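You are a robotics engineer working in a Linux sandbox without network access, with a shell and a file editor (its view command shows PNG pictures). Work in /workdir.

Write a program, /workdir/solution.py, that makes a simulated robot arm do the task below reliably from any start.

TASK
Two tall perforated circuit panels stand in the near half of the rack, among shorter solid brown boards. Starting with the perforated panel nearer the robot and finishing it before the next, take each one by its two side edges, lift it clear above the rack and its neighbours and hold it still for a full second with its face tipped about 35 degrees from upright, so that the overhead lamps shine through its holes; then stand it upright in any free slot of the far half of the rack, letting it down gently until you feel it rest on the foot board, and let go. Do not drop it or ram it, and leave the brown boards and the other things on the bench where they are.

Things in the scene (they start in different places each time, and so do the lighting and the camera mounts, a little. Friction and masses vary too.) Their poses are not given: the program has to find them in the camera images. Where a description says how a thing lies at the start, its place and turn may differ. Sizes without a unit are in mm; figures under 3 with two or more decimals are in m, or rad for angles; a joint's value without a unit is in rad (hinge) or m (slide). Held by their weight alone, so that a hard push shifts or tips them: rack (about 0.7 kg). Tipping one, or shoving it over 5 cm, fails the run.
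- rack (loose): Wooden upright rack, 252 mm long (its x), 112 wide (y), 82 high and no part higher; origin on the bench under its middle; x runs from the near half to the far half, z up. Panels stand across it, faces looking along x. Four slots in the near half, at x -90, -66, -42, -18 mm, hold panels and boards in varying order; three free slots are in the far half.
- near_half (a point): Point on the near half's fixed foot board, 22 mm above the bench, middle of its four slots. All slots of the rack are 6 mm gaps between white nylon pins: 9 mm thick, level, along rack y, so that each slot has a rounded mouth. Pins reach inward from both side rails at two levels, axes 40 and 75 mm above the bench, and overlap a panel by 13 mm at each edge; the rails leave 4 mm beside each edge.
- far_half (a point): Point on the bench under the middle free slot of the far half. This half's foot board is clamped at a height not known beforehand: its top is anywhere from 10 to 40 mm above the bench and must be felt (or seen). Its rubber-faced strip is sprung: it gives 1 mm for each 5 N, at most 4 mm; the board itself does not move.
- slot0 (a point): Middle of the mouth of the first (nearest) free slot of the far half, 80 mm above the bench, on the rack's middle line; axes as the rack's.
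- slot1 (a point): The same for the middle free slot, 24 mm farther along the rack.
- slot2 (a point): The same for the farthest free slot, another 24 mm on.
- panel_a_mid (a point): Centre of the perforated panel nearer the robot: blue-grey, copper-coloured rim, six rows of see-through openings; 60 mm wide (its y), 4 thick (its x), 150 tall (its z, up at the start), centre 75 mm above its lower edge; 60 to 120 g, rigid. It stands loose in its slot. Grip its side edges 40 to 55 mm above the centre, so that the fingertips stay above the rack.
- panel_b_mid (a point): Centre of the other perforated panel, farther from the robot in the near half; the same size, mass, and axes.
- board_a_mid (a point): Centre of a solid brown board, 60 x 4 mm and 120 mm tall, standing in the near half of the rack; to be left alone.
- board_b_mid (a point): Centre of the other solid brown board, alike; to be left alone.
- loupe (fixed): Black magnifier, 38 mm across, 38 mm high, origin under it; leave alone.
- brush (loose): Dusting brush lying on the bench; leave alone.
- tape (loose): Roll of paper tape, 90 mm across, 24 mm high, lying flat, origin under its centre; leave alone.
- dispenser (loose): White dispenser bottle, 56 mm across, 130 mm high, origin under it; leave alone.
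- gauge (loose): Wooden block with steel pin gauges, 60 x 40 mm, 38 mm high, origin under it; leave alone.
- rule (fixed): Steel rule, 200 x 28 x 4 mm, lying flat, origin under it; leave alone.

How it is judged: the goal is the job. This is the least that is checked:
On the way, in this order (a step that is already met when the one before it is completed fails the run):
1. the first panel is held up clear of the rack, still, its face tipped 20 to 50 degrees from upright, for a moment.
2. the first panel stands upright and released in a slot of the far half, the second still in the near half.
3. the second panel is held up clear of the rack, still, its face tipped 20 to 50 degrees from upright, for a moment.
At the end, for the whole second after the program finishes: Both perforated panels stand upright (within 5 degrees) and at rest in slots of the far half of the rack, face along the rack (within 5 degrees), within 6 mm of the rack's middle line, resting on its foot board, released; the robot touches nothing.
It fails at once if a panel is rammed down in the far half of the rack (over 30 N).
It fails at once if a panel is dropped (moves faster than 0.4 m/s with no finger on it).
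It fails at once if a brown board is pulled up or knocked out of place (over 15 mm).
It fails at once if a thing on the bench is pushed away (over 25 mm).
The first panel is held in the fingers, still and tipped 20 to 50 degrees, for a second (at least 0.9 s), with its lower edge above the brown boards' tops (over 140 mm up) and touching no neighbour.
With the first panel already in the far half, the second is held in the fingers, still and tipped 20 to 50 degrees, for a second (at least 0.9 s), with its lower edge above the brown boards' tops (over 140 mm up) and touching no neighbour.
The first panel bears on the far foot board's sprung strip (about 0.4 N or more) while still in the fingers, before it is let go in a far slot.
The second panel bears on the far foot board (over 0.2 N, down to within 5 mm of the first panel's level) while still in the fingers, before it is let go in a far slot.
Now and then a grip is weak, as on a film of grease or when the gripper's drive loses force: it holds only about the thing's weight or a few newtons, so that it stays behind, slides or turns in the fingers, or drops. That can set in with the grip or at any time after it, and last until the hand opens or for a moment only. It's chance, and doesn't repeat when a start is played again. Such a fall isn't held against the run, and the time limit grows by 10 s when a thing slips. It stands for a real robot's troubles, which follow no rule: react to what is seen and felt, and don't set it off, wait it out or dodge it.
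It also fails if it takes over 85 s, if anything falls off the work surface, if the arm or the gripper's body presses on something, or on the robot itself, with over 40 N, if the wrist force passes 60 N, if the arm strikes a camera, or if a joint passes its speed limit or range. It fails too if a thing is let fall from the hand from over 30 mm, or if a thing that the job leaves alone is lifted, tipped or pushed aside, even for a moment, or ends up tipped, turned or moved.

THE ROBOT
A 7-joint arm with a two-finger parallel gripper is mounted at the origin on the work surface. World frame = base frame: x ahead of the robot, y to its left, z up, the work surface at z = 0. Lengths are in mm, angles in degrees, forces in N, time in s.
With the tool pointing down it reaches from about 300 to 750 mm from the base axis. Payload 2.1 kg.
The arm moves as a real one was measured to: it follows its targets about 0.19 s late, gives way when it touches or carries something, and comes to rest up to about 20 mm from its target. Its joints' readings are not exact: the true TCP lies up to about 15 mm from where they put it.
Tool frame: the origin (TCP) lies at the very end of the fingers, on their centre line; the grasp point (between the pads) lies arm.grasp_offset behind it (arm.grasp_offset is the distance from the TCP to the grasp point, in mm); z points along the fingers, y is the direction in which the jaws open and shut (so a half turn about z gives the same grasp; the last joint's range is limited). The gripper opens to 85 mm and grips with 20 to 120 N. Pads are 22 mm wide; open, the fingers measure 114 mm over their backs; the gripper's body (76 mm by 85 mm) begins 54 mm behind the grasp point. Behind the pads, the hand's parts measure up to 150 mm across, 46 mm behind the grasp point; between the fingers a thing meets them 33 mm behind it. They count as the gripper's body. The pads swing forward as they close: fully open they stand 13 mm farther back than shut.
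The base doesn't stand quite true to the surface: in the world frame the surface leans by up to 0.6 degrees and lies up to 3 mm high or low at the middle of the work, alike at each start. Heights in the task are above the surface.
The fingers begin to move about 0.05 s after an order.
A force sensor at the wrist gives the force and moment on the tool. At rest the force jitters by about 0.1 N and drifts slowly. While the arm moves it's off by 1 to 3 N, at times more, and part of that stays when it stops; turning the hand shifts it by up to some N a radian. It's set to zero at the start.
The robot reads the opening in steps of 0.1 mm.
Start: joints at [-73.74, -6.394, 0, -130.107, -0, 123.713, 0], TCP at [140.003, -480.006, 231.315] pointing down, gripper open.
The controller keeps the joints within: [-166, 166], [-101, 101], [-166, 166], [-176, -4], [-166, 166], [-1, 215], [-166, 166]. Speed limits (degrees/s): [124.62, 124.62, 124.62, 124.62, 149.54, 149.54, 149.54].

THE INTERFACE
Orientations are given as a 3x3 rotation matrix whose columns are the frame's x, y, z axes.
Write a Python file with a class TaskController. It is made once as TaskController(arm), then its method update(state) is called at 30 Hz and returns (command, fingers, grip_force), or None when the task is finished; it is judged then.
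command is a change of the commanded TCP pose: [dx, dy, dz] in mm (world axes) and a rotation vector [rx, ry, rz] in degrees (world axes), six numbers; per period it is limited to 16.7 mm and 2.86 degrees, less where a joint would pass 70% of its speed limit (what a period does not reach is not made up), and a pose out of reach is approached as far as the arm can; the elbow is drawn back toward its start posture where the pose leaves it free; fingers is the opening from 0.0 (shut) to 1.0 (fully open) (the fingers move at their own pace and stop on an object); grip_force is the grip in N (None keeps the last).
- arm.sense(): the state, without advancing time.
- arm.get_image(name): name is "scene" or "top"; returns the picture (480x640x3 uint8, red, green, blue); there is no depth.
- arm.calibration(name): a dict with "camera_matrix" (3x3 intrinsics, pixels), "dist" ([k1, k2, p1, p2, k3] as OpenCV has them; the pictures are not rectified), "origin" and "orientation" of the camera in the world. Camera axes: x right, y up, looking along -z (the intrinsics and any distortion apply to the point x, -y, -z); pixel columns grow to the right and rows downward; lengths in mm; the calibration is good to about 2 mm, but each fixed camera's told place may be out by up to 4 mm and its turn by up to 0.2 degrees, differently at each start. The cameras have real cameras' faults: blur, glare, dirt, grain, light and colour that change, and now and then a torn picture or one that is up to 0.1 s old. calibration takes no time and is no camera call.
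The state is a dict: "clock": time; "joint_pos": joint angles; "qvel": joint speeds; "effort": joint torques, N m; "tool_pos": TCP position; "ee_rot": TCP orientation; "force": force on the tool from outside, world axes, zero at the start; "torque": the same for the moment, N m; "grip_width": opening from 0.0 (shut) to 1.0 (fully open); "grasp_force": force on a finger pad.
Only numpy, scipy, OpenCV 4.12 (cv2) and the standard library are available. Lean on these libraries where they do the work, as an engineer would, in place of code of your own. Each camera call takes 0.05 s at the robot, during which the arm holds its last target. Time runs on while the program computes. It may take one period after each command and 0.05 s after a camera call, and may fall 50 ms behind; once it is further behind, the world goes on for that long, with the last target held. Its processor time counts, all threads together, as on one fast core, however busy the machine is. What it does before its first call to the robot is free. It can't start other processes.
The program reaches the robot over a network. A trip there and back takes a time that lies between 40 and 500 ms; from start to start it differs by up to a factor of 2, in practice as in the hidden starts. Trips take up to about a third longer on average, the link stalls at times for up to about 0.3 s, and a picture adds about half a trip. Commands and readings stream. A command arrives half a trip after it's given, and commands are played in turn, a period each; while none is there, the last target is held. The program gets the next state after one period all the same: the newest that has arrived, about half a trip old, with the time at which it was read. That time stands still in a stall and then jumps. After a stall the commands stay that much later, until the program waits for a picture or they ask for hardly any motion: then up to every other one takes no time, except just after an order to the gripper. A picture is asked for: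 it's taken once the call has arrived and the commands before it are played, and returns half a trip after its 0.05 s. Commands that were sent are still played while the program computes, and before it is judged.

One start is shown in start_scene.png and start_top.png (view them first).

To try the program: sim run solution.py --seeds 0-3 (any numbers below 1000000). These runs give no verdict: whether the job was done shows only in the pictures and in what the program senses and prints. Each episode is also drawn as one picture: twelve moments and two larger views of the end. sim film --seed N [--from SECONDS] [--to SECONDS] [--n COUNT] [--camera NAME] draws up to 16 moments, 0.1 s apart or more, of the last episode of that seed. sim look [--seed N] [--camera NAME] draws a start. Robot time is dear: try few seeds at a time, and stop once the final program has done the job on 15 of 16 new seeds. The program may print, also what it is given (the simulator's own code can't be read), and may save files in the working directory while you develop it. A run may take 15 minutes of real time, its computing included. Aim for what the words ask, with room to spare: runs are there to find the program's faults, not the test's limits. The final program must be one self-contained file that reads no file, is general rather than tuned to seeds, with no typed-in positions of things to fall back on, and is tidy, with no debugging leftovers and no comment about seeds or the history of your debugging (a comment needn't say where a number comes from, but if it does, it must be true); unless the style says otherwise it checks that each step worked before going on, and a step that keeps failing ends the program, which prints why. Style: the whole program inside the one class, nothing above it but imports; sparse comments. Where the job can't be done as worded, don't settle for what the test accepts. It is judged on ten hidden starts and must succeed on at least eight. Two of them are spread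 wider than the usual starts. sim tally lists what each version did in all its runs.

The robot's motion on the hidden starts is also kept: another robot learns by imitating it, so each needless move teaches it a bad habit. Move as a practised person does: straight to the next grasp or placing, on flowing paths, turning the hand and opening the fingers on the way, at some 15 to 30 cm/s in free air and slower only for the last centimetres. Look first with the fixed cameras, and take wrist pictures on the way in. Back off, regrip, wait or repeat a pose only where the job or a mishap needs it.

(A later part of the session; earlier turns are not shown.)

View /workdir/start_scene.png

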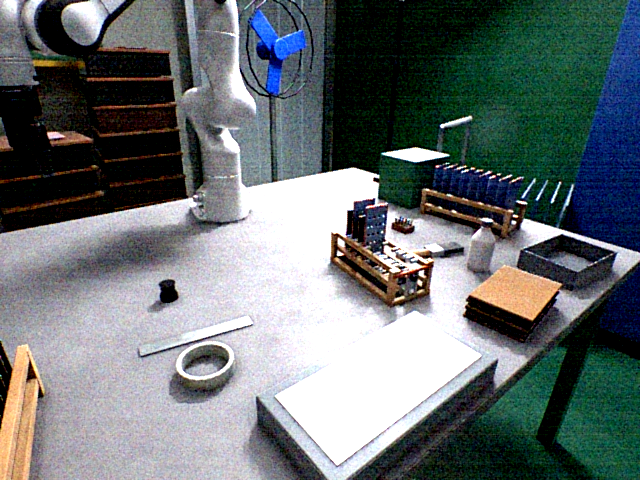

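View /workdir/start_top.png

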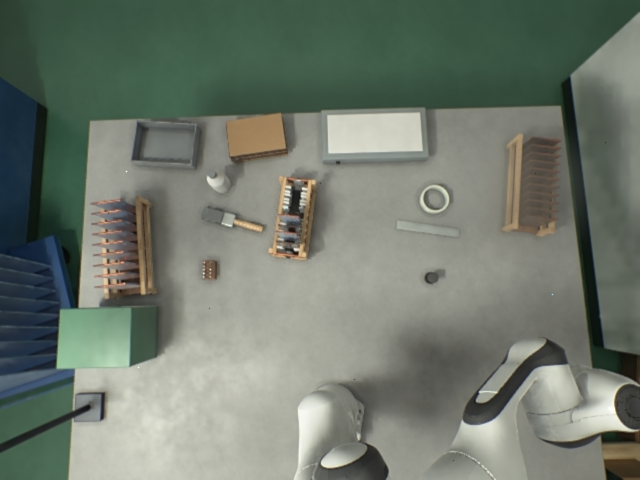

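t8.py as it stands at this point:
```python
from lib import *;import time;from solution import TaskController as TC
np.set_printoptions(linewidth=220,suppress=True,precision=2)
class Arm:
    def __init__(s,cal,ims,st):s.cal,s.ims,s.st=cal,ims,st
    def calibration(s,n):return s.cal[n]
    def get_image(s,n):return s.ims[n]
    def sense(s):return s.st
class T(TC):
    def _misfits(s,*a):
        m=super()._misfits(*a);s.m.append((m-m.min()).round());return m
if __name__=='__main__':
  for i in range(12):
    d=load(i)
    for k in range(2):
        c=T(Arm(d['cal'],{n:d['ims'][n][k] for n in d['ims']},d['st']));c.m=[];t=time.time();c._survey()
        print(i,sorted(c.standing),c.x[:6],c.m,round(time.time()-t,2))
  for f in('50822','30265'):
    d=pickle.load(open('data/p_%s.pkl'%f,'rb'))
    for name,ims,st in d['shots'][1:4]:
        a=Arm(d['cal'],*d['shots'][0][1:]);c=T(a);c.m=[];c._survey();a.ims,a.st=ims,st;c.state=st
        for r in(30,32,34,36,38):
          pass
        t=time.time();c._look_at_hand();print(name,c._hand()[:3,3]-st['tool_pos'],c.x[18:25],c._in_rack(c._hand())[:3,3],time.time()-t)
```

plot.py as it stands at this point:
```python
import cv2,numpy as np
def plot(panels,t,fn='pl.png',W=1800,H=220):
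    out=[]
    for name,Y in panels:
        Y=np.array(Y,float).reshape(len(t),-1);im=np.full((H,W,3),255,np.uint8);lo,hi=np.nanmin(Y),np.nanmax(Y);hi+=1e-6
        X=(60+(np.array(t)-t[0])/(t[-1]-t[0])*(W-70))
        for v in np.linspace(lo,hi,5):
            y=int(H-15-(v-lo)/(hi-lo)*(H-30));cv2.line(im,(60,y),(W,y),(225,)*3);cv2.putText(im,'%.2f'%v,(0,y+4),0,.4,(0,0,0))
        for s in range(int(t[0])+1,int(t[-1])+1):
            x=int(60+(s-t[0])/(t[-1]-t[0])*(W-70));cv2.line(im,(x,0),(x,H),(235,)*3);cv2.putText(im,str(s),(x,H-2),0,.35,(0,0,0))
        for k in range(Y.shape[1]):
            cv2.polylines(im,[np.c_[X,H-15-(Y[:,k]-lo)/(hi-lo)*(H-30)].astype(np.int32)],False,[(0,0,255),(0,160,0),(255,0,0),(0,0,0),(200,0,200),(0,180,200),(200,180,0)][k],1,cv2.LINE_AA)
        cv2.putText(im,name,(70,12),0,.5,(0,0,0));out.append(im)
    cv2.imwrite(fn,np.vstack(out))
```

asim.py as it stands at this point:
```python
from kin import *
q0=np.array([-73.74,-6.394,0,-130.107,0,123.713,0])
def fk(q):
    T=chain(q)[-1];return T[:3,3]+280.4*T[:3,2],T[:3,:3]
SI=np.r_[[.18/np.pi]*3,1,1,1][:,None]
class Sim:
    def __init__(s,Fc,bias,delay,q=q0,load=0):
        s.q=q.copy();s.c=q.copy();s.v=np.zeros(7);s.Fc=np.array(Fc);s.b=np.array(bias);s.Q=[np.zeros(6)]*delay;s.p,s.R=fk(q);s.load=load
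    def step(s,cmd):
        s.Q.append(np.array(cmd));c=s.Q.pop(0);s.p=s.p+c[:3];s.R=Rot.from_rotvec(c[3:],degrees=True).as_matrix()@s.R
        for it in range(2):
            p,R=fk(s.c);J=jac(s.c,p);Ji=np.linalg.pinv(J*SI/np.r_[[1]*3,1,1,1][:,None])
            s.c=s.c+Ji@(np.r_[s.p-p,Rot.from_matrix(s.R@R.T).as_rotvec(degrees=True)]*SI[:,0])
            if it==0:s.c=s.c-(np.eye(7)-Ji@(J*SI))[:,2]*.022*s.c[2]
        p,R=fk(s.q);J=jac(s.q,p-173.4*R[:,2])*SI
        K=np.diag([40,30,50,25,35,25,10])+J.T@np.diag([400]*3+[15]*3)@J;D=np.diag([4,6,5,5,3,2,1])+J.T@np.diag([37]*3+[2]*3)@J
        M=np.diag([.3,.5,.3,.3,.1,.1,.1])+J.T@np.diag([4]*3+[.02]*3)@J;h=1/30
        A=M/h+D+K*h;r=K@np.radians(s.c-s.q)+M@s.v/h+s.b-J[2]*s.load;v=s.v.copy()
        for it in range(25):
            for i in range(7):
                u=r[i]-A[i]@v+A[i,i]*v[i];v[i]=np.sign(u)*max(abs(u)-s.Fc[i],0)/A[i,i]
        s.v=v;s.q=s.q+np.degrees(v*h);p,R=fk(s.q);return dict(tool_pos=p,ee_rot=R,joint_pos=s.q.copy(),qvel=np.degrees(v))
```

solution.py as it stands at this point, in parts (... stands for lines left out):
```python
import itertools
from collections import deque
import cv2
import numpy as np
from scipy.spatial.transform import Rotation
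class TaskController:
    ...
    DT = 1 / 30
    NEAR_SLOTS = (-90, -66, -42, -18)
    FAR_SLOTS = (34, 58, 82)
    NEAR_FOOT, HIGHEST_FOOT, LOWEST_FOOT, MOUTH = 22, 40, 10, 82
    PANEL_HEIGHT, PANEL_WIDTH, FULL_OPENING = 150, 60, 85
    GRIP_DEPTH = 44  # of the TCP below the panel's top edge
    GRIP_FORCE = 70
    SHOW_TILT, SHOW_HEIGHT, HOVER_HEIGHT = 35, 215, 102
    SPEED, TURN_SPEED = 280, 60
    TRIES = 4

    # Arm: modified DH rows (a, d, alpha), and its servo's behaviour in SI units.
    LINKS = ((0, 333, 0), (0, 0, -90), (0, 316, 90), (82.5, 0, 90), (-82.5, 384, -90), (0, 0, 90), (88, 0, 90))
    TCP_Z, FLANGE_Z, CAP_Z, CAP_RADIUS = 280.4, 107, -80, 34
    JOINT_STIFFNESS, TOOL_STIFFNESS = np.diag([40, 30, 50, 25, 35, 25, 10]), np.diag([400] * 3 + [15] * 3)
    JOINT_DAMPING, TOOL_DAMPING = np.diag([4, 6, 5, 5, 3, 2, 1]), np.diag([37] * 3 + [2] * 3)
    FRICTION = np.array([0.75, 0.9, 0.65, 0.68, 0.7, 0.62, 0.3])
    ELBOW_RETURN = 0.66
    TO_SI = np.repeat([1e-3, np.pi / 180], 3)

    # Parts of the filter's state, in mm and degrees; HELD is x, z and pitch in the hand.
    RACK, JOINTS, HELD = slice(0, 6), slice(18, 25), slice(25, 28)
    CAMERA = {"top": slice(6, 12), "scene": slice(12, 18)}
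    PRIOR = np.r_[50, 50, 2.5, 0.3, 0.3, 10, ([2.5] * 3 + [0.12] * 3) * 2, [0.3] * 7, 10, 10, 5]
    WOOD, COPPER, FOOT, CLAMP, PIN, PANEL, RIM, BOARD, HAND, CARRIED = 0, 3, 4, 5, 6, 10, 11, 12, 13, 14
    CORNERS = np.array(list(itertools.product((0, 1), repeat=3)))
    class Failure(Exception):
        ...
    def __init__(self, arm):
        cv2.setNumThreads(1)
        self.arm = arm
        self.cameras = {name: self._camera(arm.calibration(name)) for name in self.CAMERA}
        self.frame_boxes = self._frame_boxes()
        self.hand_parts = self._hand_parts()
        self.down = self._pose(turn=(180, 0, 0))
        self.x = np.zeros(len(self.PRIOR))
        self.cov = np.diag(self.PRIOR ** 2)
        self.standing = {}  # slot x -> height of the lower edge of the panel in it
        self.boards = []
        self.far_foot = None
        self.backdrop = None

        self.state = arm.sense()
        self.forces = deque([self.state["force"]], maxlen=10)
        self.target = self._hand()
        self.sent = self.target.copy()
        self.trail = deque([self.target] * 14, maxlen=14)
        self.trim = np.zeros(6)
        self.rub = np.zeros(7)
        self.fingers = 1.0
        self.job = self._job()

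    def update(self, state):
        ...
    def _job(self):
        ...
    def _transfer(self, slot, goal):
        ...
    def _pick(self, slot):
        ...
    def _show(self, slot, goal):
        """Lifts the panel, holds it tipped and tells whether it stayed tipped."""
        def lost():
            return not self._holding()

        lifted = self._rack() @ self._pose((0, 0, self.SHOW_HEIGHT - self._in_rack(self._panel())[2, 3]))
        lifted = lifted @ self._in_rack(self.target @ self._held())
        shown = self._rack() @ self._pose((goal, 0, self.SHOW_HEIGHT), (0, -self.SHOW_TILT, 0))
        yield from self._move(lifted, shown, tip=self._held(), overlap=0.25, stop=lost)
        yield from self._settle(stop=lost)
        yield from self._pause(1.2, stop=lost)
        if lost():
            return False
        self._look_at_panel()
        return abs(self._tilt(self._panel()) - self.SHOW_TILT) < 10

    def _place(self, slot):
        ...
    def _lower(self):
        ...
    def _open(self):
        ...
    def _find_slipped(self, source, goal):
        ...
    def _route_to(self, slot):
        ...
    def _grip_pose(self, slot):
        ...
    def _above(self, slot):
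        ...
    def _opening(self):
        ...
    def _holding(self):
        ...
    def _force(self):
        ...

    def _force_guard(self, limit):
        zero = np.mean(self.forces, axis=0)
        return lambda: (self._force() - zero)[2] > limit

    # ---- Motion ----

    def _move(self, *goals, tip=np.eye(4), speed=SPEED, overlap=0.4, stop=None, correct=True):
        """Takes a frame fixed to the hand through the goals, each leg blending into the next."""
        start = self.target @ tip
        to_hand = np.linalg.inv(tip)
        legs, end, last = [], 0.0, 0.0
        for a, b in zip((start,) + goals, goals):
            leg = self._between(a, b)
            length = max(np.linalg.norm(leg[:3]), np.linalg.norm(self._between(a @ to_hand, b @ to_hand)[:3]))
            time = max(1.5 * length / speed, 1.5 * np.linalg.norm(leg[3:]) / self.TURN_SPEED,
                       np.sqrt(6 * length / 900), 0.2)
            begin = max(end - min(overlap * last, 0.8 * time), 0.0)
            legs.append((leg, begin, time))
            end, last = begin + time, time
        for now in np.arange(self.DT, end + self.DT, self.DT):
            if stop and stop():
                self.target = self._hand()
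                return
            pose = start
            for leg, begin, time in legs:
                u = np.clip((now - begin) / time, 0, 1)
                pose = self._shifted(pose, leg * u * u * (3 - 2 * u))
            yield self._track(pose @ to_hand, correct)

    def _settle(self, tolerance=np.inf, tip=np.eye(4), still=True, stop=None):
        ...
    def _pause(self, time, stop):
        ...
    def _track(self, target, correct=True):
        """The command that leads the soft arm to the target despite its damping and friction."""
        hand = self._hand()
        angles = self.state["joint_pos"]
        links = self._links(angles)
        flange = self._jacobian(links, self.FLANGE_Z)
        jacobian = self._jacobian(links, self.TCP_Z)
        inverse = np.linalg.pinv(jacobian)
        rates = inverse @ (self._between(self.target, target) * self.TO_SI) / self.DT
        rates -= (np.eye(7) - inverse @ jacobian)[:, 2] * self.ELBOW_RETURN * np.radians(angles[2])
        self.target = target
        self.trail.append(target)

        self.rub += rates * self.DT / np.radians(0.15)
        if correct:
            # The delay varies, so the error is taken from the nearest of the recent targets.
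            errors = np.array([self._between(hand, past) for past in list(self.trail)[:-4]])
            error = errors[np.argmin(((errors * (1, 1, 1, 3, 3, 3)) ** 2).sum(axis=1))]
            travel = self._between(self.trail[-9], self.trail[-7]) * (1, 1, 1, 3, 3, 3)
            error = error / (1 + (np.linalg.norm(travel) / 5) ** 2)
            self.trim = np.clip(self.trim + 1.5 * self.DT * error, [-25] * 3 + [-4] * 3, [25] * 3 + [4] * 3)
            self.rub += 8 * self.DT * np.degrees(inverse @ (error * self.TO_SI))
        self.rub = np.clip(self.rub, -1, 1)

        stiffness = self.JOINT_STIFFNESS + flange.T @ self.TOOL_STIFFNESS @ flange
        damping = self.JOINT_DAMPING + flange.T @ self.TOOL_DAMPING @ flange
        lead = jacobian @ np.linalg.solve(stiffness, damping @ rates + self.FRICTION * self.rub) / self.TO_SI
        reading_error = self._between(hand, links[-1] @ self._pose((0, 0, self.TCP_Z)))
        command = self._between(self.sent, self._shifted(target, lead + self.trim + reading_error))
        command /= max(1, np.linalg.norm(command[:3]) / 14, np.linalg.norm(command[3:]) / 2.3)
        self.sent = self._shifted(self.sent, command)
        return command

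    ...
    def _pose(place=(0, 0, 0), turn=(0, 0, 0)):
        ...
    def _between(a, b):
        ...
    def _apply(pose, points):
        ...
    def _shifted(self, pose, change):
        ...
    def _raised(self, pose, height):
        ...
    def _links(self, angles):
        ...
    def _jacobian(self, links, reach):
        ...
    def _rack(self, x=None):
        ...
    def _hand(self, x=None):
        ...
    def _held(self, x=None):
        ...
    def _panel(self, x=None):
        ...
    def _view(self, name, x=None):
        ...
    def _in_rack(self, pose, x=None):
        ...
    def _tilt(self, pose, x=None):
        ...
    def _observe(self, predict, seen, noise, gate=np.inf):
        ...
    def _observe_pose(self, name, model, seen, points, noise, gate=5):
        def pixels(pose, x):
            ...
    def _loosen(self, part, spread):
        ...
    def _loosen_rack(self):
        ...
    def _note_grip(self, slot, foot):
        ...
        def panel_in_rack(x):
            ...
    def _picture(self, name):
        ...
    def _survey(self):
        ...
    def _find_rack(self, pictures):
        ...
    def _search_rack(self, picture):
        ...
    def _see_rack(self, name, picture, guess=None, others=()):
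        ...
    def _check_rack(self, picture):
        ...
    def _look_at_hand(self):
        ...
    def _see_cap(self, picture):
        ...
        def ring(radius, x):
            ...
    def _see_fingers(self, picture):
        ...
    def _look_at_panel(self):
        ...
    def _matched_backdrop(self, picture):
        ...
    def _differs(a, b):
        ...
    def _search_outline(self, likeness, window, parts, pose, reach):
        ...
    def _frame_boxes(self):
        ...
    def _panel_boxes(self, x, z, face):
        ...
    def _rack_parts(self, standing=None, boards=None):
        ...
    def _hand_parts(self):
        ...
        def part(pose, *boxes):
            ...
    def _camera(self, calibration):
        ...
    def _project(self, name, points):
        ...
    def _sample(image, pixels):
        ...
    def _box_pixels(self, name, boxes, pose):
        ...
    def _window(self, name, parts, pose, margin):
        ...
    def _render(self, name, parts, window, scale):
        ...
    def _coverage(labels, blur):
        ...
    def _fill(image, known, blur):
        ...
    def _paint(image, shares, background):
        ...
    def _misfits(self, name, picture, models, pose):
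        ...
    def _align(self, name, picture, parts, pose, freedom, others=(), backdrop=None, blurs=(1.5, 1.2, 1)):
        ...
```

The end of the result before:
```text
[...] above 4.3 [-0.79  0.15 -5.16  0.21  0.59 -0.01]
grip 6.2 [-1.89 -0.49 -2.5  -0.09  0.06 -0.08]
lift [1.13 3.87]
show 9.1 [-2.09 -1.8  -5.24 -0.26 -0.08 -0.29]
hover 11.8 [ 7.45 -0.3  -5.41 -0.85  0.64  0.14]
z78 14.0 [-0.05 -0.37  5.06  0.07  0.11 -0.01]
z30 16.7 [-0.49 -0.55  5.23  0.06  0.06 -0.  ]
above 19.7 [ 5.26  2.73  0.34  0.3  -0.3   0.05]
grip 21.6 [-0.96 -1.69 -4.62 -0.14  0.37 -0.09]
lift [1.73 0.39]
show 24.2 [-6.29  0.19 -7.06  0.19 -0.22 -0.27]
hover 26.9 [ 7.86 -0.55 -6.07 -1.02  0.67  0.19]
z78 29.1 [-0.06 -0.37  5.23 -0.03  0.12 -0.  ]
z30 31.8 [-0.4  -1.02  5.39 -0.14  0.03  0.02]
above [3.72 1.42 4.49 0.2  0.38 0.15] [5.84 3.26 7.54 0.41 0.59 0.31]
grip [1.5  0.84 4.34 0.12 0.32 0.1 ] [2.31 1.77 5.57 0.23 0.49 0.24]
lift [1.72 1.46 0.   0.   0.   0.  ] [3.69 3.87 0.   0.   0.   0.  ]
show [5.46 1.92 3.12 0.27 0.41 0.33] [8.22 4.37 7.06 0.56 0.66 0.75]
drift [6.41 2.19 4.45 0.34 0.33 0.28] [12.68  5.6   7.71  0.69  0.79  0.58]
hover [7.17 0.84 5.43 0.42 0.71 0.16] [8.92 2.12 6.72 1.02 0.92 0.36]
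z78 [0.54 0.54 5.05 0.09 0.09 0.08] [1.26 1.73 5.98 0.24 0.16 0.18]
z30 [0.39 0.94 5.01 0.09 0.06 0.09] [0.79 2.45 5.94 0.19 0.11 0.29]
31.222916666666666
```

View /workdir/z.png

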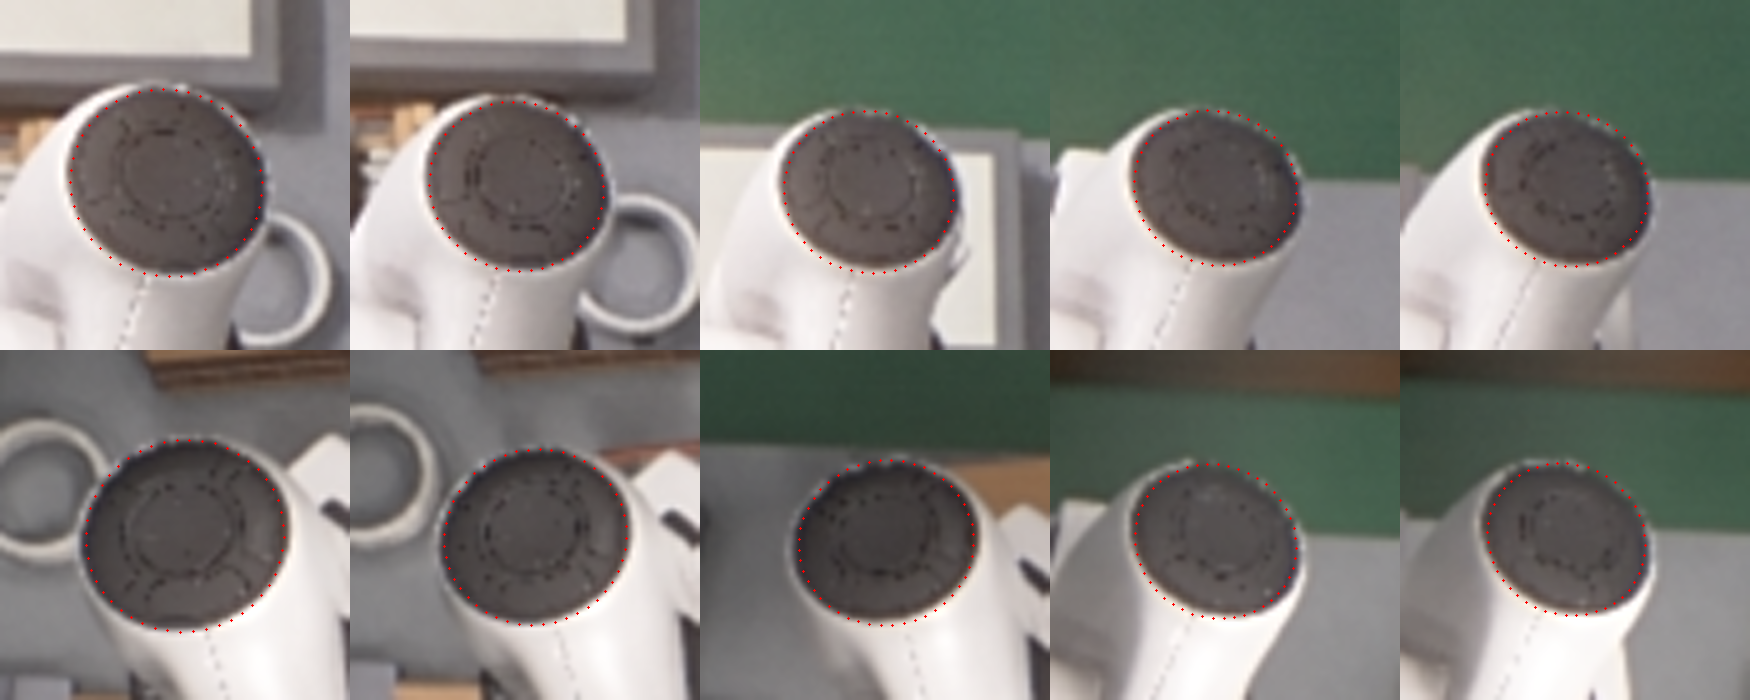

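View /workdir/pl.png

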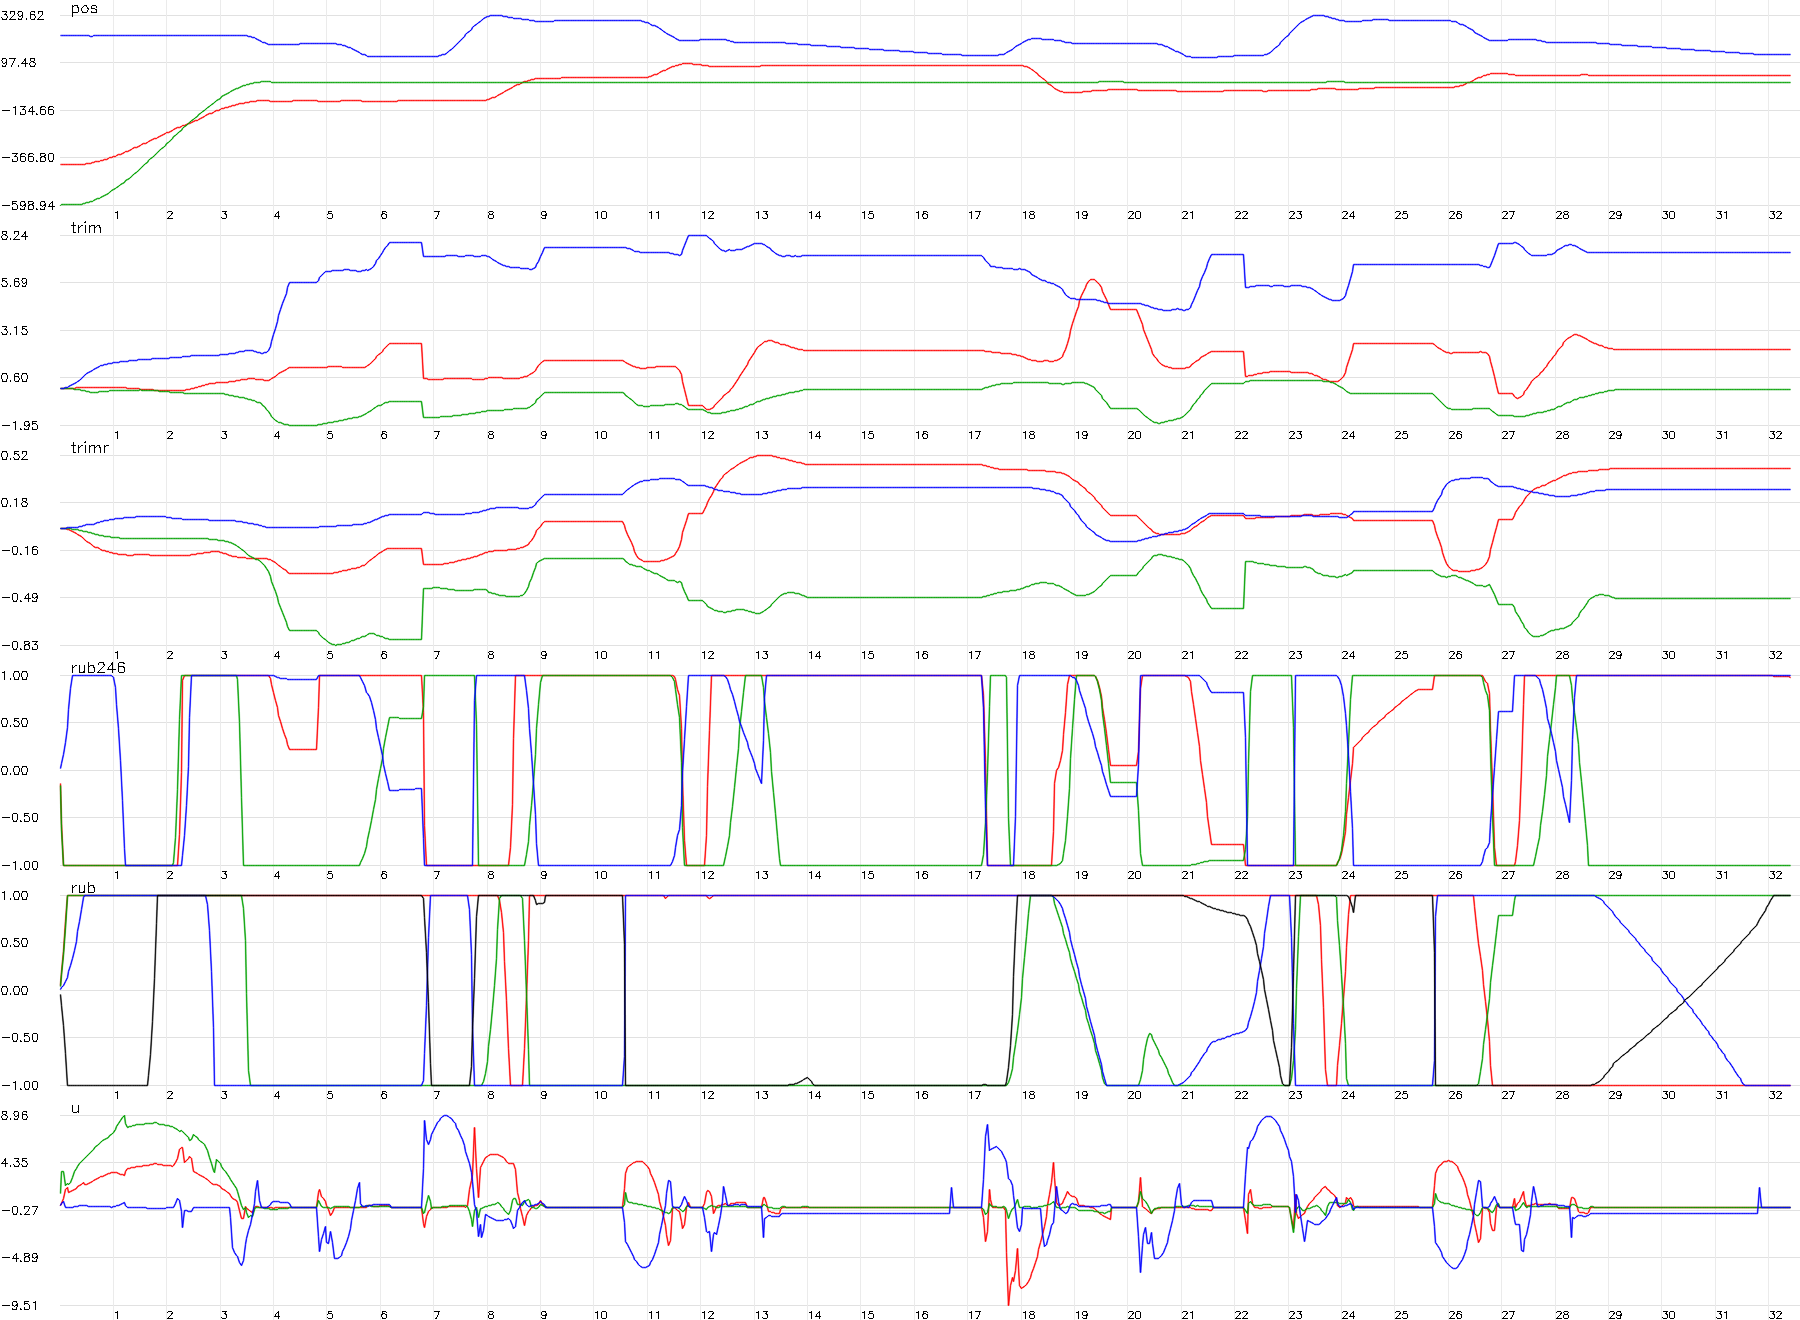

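```bash
cd /workdir; sed -i "s/M=np.diag(\[.3,.5,.3,.3,.1,.1,.1\])+J.T@np.diag(\[4\]\*3+\[.02\]\*3)@J/m=s.m;M=np.diag(np.array([m[0],m[1],m[0],m[2],m[3],m[3],m[3]]))+J.T@np.diag([m[4]]*3+[.02]*3)@J;D=D*m[5]/; s/^class Sim:/class Sim:\n    m=[.3,.5,.3,.1,4,1]/" asim.py
cat > t11.py <<'E'
import re;exec(open('t6.py').read().split('def job')[0])
X={'50822':np.array([0.81,0.91,0.84,0.75,0.79,0.68,0.34,3.48,3.97,2.8,2.56,3.03,3.12,3.04,3.36]),'30265':np.array([0.98,1.23,0.66,0.76,0.76,0.71,0.39,3.33,4.7,2.98,2.29,3.01,3.03,3.09,3.16])}
def job(a):
  f,dl=a
  def res(m):Sim.m=abs(m);return run(f,X[f],dl)[1].ravel()
  r=least_squares(res,[.3,.5,.3,.1,4,1],diff_step=.1,loss='soft_l1',max_nfev=10,x_scale=[.3,.5,.3,.1,2,.2]);return f,dl,r.cost,r.x.round(2)
from multiprocessing import Pool
for r in Pool(4).map(job,[(f,d) for f in X for d in(4,5,6,7)]):print(*r)
E
OMP_NUM_THREADS=1 python3 t11.py
```

```text
50822 4 979.3621903668617 [ 0.75  1.71  0.63  0.49 10.6   1.84]
50822 5 576.4849289131513 [0.61 1.4  0.37 0.34 8.34 1.56]
50822 6 278.0615538074961 [0.42 1.12 0.16 0.19 6.45 1.28]
50822 7 159.76742320648563 [0.14 0.87 0.   0.07 4.8  1.  ]
30265 4 1364.0082110477906 [0.38 1.45 0.46 0.29 8.81 1.69]
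30265 5 764.512435765271 [0.6  1.15 0.26 0.23 6.7  1.4 ]
30265 6 422.99055321553533 [0.25 0.89 0.09 0.12 5.11 1.12]
30265 7 472.1763627996067 [ 0.23  0.69 -0.02  0.04  3.13  0.83]
```

```bash
cd /workdir; sed -i "s/m=\[.3,.5,.3,.1,4,1\]/m=[.2,.9,.08,.1,5,1.03]/" asim.py; python3 - <<'E'
s=open('solution.py').read()
s=s.replace("""    FRICTION =""","""    JOINT_INERTIA, TOOL_INERTIA = np.diag([0.2, 0.8, 0.2, 0.1, 0.1, 0.1, 0.05]), np.diag([4] * 3 + [0.02] * 3)
    FRICTION =""")
s=s.replace("280.4, 107, -80, 34","280.4, 107, -76, 31.5")
s=s.replace("        self.rub = np.zeros(7)\n","        self.rub = np.zeros(7)\n        self.velocity = np.zeros(6)\n")
s=s.replace("""        rates = inverse @ (self._between(self.target, target) * self.TO_SI) / self.DT
""","""        velocity = self._between(self.target, target) * self.TO_SI / self.DT
        speedup = inverse @ np.clip((velocity - self.velocity) / self.DT, -1.2, 1.2)
        rates = inverse @ velocity
""")
s=s.replace("        self.target = target\n        self.trail.append","        self.target, self.velocity = target, velocity\n        self.trail.append")
s=s.replace("""        lead = jacobian @ np.linalg.solve(stiffness, damping @ rates + self.FRICTION * self.rub) / self.TO_SI
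""","""        inertia = self.JOINT_INERTIA + flange.T @ self.TOOL_INERTIA @ flange
        torque = inertia @ speedup + damping @ rates + self.FRICTION * self.rub
        lead = jacobian @ np.linalg.solve(stiffness, torque) / self.TO_SI
""")
s=s.replace("leg * u * u * (3 - 2 * u)","leg * u ** 3 * (10 - 15 * u + 6 * u * u)")
s=s.replace("""max(1.5 * length / speed, 1.5 * np.linalg.norm(leg[3:]) / self.TURN_SPEED,
                       np.sqrt(6 * length / 900), 0.2)""","""max(length / speed, np.linalg.norm(leg[3:]) / self.TURN_SPEED, np.sqrt(length / 130), 0.3)""")
s=s.replace("SPEED, TURN_SPEED = 280, 60","SPEED, TURN_SPEED = 175, 30  # averaged over a move")
s=s.replace("speed=130","speed=80").replace("speed=60","speed=35").replace("speed=120","speed=70")
s=s.replace("overlap=0.4","overlap=0.5").replace("overlap=0.25","overlap=0.35")
open('solution.py','w').write(s)
E
sed -i 's/speed=130/speed=80/;s/speed=60/speed=35/;s/overlap=.25/overlap=.35/' t10.py; OMP_NUM_THREADS=1 python3 t10.py | tail -9
```

```text
above [1.1  0.97 2.55 0.12 0.22 0.17] [2.42 2.07 3.3  0.27 0.42 0.39]
grip [0.78 0.57 1.16 0.11 0.07 0.09] [1.37 1.41 2.04 0.25 0.12 0.23]
lift [1.69 1.7  0.   0.   0.   0.  ] [3.34 3.43 0.   0.   0.   0.  ]
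show [3.33 1.08 1.72 0.26 0.12 0.22] [5.77 3.5  4.04 0.49 0.34 0.45]
drift [1.96 0.94 1.59 0.18 0.13 0.14] [5.43 1.68 4.15 0.39 0.41 0.45]
hover [3.23 1.18 3.39 0.37 0.14 0.14] [5.21 2.22 4.21 0.84 0.36 0.39]
z78 [1.57 0.49 5.81 0.1  0.04 0.05] [2.27 1.13 6.79 0.23 0.1  0.11]
z30 [0.81 0.86 5.65 0.1  0.04 0.08] [1.37 2.27 6.47 0.27 0.09 0.25]
30.552083333333332
```

```bash
cd /workdir; cat > wrap.txt <<'E'

_Base=TaskController
class TaskController(_Base):
    def __init__(s,arm):
        s.L=[];s.shots=[];s.ev=[];super().__init__(arm)
        s.cal={n:arm.calibration(n) for n in('scene','top')};s.tag='%d'%(abs(s.cal['top']['origin'][0]*1e4)%100000);print('TAG',s.tag)
        np.set_printoptions(precision=1,suppress=True,linewidth=200)
    def _picture(s,n):
        import sys
        p=super()._picture(n);s.shots.append(dict(n=n,im=p.astype(np.uint8),st=s.state,x=s.x.copy(),cov=s.cov.copy(),standing=dict(s.standing),boards=set(s.boards),who=sys._getframe(1).f_code.co_name));return p
    def _observe(s,predict,seen,noise,gate=np.inf):
        import sys
        e=np.ravel(seen)-np.ravel(predict(s.x));a=s._in_rack(s._panel())[:3,3];ok=super()._observe(predict,seen,noise,gate)
        f=sys._getframe(1);f=f.f_back if f.f_code.co_name=='_observe_pose' else f
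        s.ev.append((round(s.state['clock'],1),f.f_code.co_name,ok,e,s._in_rack(s._panel())[:3,3]-a))
        if not ok:print('REJECT',*s.ev[-1])
        return ok
    def _lower(s):
        r=yield from super()._lower();p=s._in_rack(s._panel());print('  down t=%.1f'%s.state['clock'],p[:3,3],'tilt %.1f'%s._tilt(s._panel()),r[0],'held',s.x[s.HELD]);return r
    def update(s,st):
        try:r=super().update(st)
        except Exception:
            import traceback;traceback.print_exc();r=None
        g=s.job;names=[]
        while g is not None and g.gi_frame is not None:names.append(g.gi_code.co_name);g=g.gi_yieldfrom
        s.L.append(dict(st,x=s.x.copy(),target=s.target,trim=s.trim.copy(),cmd=None if r is None else r[0],f=s.fingers,names=names))
        if r is None:
            import pickle;print('  rack',s.x[:6],'joints*10',s.x[s.JOINTS]*10)
            pickle.dump(dict(cal=s.cal,L=s.L,shots=s.shots,ev=s.ev),open('/workdir/data/r_%s.pkl'%s.tag,'wb'))
        return r
E
cat > go.sh <<'E'
cat solution.py wrap.txt > dev.py; sim run dev.py --seeds $1
E
cat > show.py <<'E'
import sys;from t8 import *;from plot import plot
d=pickle.load(open('data/r_%s.pkl'%sys.argv[1],'rb'));L=d['L'];c=TC(Arm(d['cal'],None,L[0]));P=[]
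for e in d['ev']:print(*e)
for l in L:
    c.state=l;c.x=l['x'];h=c._in_rack(c._hand());p=c._in_rack(c._panel());R=c._rack()[:3,:3]
    P.append(np.r_[h[:3,3],p[:3,3],c._between(c._in_rack(l['target']),h),l['force']@R,l['torque']@R,l['grip_width']*85,l['grasp_force']])
P=np.array(P);t=np.array([l['clock'] for l in L]);m=(t>=float(sys.argv[2]))&(t<=float(sys.argv[3])) if len(sys.argv)>2 else t>-1
P=P[m];t=t[m]
plot([('hand x,y,z, panel z',np.clip(P[:,[0,1,2,5]],-120,400)),('err',np.clip(P[:,6:9],-8,8)),('rot',np.clip(P[:,9:12],-2,2)),('F',P[:,12:15]),('T',P[:,15:18]),('w,gf',P[:,18:20])],t)
E
sh go.sh 3; python3 show.py 50822
```

View /workdir/pl.png

```text
seed 3: ran (32.52 s, 0.66 s of it while the program computed)
  peaks (forces smoothed over 0.04 s; joint_speed as a share of its limit): {'wrist_N': 4.95, 'joint_speed': 0.65}
  printed:
    TAG 50822
      down t=16.5 [80.8 -1.3 28.1] tilt 0.3 [-0.7  0.3  3.6] held [ -0.5 105.   -0.1]
      down t=29.6 [32.8  0.7 27.9] tilt 0.2 [-0.9  0.3  3.3] held [ -0.7 106.   -0.1]
    Both panels were shown and stand in the far half.
      rack [ 610.4 -132.6   -1.1    0.    -0.1    1.7] joints*10 [ 0.9  1.1  1.1 -1.3  0.7  0.7  0. ]
seed 3 drawn, picture: /workdir/pics/film_15_3.png
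1 run
0.5 _see_rack True [0.83 0.78 1.59 0.73] [ 6.91 -3.13  0.  ]
0.5 _see_rack True [ 0.56  1.39 -0.41  1.66] [ 2.5  -3.13  1.35]
4.7 _see_rack True [0.22 0.27 0.07 0.11] [ 0.23 -0.23  0.19]
4.7 _see_cap True [-1.2  0.9] [-1.58  2.01 -0.91]
4.7 _see_fingers True [0.82 0.46] [ 0.79  1.02 -0.81]
6.4 _note_grip True [-0.41  0.99 -0.11] [-0.49  0.01  0.99]
19.0 _see_rack True [ 0.05  0.11 -0.12 -0.14] [ 0.14 -0.09 -0.01]
19.0 _see_cap True [-0.6  0.2] [ 0.03  0.38 -0.04]
19.0 _see_fingers True [-0.06  0.42] [-0.03  0.02 -0.11]
20.7 _note_grip True [-0.67 -0.03 -0.1 ] [-0.73 -0.   -0.03]
```

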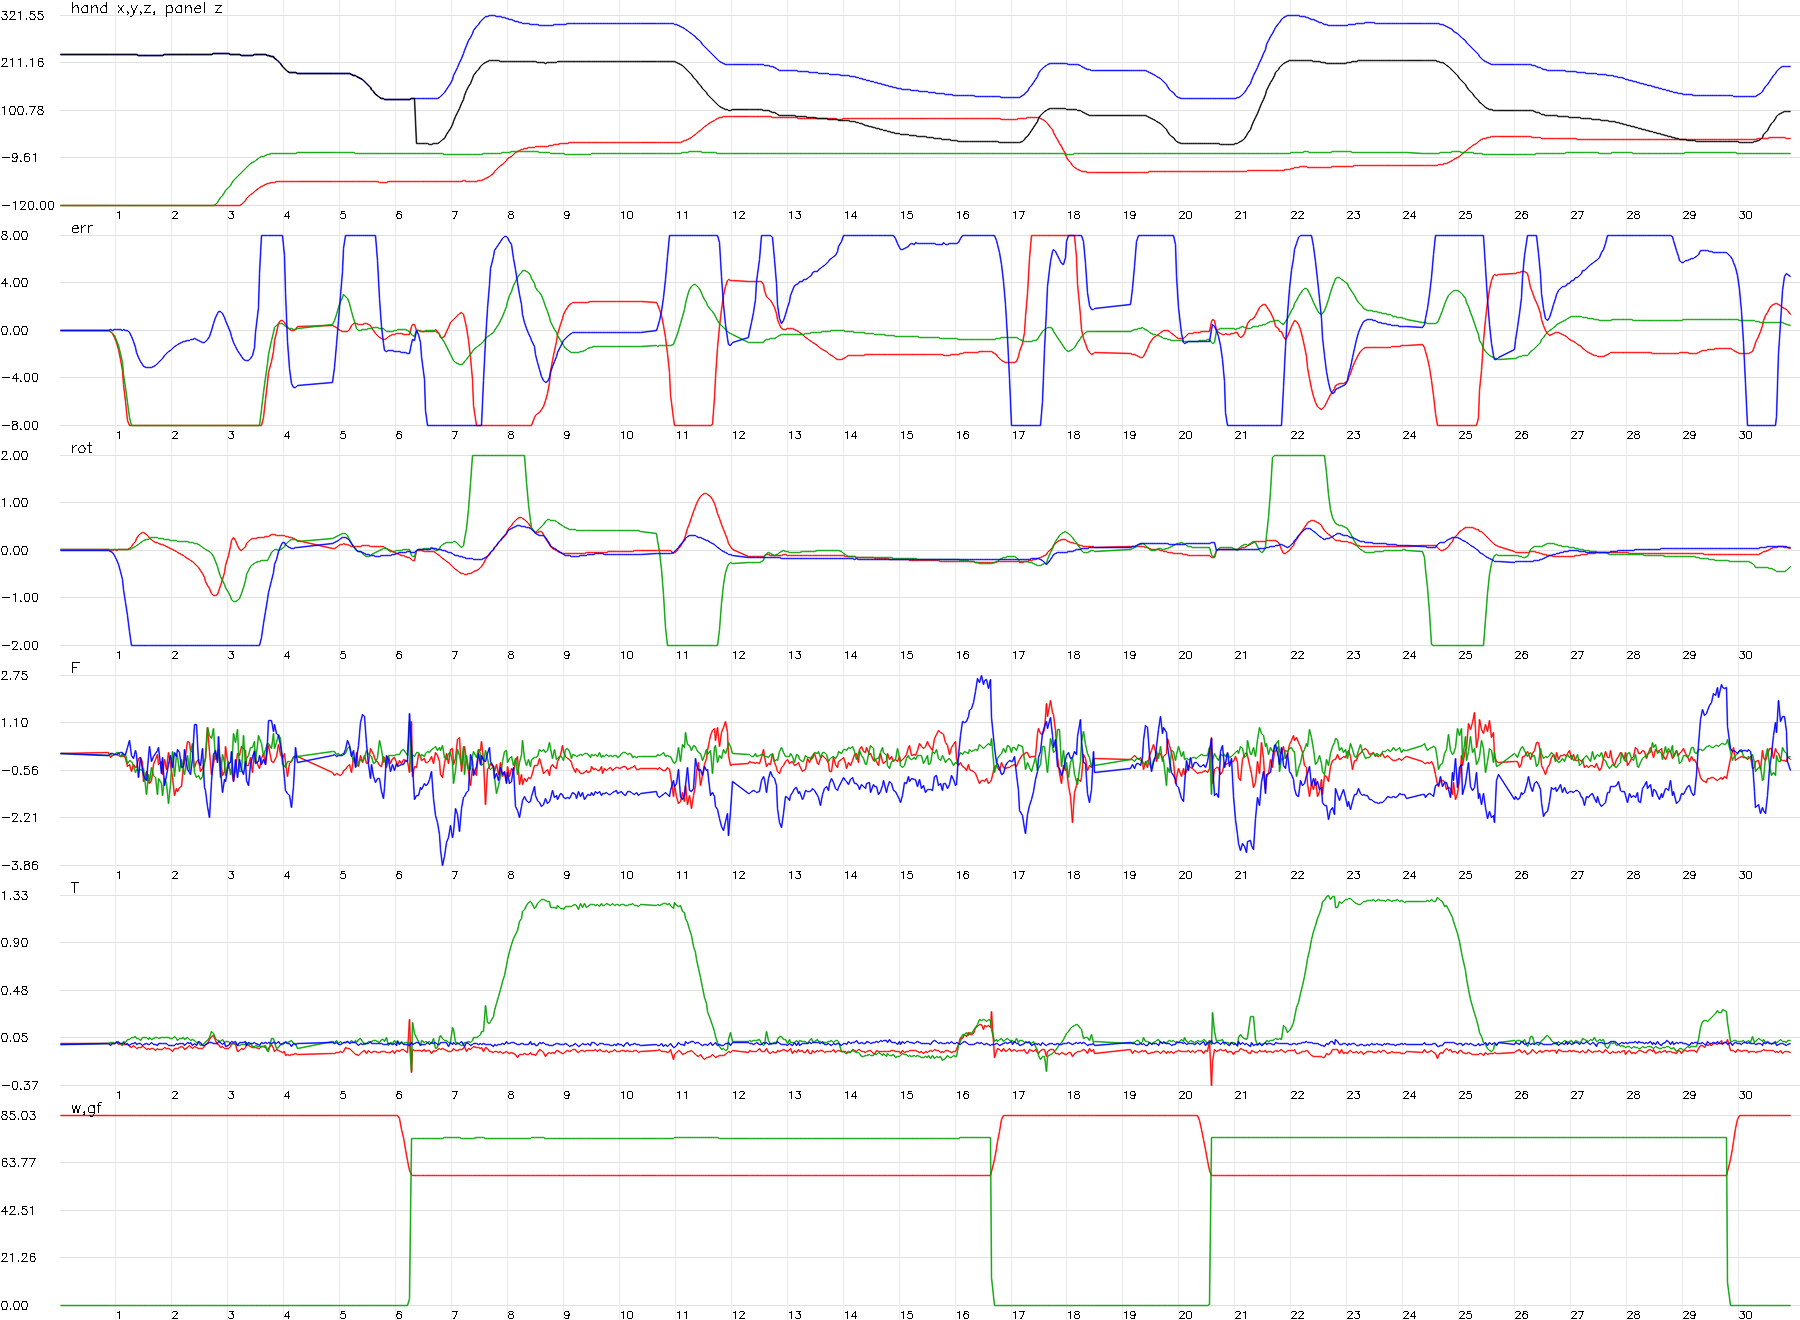

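View /workdir/pics/film_15_3.png

```bash
cd /workdir; sh go.sh 7-8; sh go.sh 0;  sh go.sh 11
```

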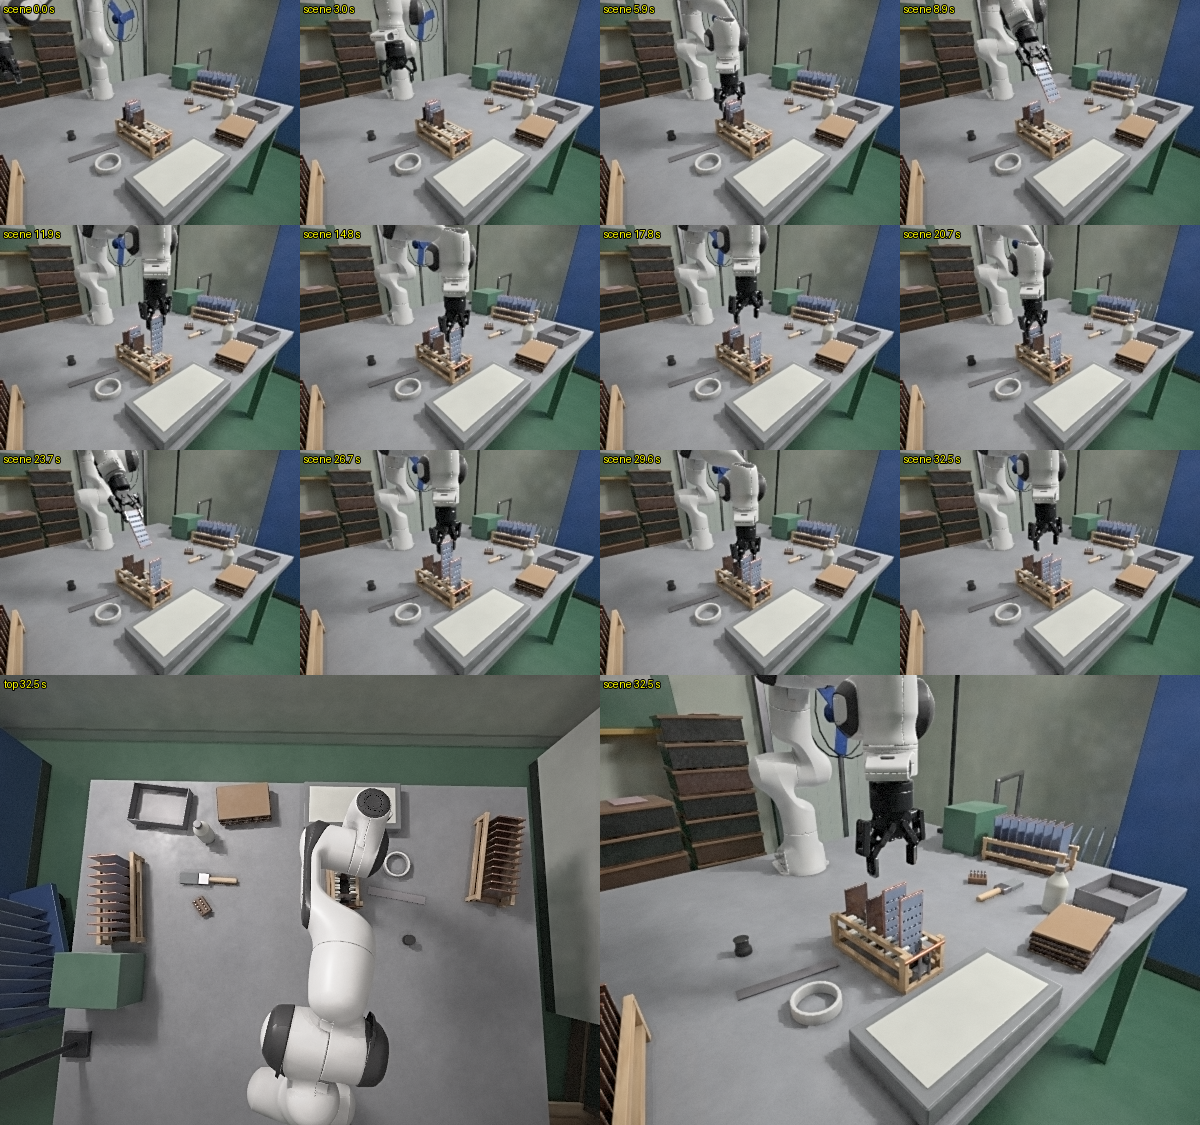

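```text
seed 7: ran (31.75 s, 0.52 s of it while the program computed)
  peaks (forces smoothed over 0.04 s; joint_speed as a share of its limit): {'wrist_N': 4.44, 'joint_speed': 0.57}
  printed:
    TAG 92893
      down t=16.6 [81.5 -0.3 32.8] tilt 0.1 [-1.1 -0.2  3.8] held [ -1.4 105.3  -0.3]
      down t=29.0 [32.8 -0.6 32.4] tilt 0.2 [-0.8 -0.2  2.9] held [ -0.9 105.5  -0.1]
    Both panels were shown and stand in the far half.
      rack [590.4 177.   -2.1   0.    0.1  -8.3] joints*10 [ 0.8  0.3  0.2 -2.2 -0.3 -0.4  0. ]
seed 8: ran (44.81 s, 0.53 s of it while the program computed)
  peaks (forces smoothed over 0.04 s; joint_speed as a share of its limit): {'wrist_N': 3.99, 'joint_speed': 0.65}
  printed:
    TAG 30265
      down t=17.5 [86.8  0.3 41.5] tilt 0.5 [-0.2 -0.1  2.7] held [ -0.5 105.   -0.2]
      down t=29.6 [35.2  0.2 78.8] tilt 0.5 [-0.8 -0.3  3.9] held [ -1.3 105.7  -0.1]
    The panel caught 79 mm above the bench; lifting it to try again.
      down t=33.3 [33.   0.4 79.6] tilt 0.2 [-0.3  0.1  2.4] held [ -1.3 105.7  -0.1]
    The panel caught 80 mm above the bench; lifting it to try again.
      down t=36.3 [31.5 -2.8 79.6] tilt 0.2 [-0.6 -0.2  3.5] held [ -1.3 105.7  -0.1]
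    The panel caught 80 mm above the bench; lifting it to try again.
      down t=40.1 [30.2 -2.4 79.6] tilt 0.2 [-0.8 -0.4  4. ] held [ -1.3 105.7  -0.1]
    The panel caught 80 mm above the bench; lifting it to try again.
      down t=43.0 [25.9 -2.6 80.3] tilt 0.2 [-0.4 -0.2  3.3] held [ -1.3 105.7  -0.1]
    The panel caught 80 mm above the bench; lifting it to try again.
    Stopped: the panel would not go down into its slot
      rack [598.8 163.8  -2.4   0.   -0.1   7.7] joints*10 [ 0.1  2.1 -0.1 -1.   0.   0.1  0. ]
seed 7 drawn, picture: /workdir/pics/film_17_7.png
seed 8 drawn, picture: /workdir/pics/film_17_8.png
2 run
seed 0: ran (28.96 s, 0.45 s of it while the program computed)
  peaks (forces smoothed over 0.04 s; joint_speed as a share of its limit): {'wrist_N': 4.36, 'joint_speed': 0.65}
  printed:
    TAG 69769
      down t=14.1 [82.  -0.2 81. ] tilt 0.3 [-0.6  0.1  3.3] held [ -0.8 105.1  -0.2]
    The panel caught 81 mm above the bench; lifting it to try again.
      down t=17.8 [80.7  0.4 81.1] tilt 0.1 [-0.5 -0.3  2.7] held [ -0.8 105.1  -0.2]
    The panel caught 81 mm above the bench; lifting it to try again.
      down t=20.6 [77.9  2.9 81. ] tilt 0.0 [-0.8 -0.   3.1] held [ -0.8 105.1  -0.2]
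    The panel caught 81 mm above the bench; lifting it to try again.
      down t=24.0 [76.9  3.3 80.7] tilt 0.1 [-1.1 -0.4  3.3] held [ -0.8 105.1  -0.2]
    The panel caught 81 mm above the bench; lifting it to try again.
      down t=26.9 [74.7  3.4 80.5] tilt 0.4 [-0.5 -0.4  3.3] held [ -0.8 105.1  -0.2]
    The panel caught 80 mm above the bench; lifting it to try again.
    Stopped: the panel would not go down into its slot
      rack [602.9 -98.2   0.1   0.    0.  -14.3] joints*10 [ 0.7 -1.1  0.8  0.3  0.9  0.9  0. ]
seed 0 drawn, picture: /workdir/pics/film_18_0.png
1 run
seed 11: ran (32.08 s, 0.52 s of it while the program computed)
  peaks (forces smoothed over 0.04 s; joint_speed as a share of its limit): {'wrist_N': 5.37, 'joint_speed': 0.52}
  printed:
    TAG 91975
      down t=16.4 [81.  -0.6 24.8] tilt 0.2 [-0.9 -0.2  3.1] held [ -0.5 104.9  -0.1]
      down t=29.3 [33.4 -0.9 24.1] tilt 0.1 [-1.1 -0.7  3.1] held [ -0.9 105.8   0. ]
    Both panels were shown and stand in the far half.
      rack [550.1  96.   -1.9   0.    0.  -13.9] joints*10 [-0.  -0.2 -0.2 -2.4 -0.5 -0.7  0. ]
seed 11 drawn, picture: /workdir/pics/film_19_11.png
1 run
```

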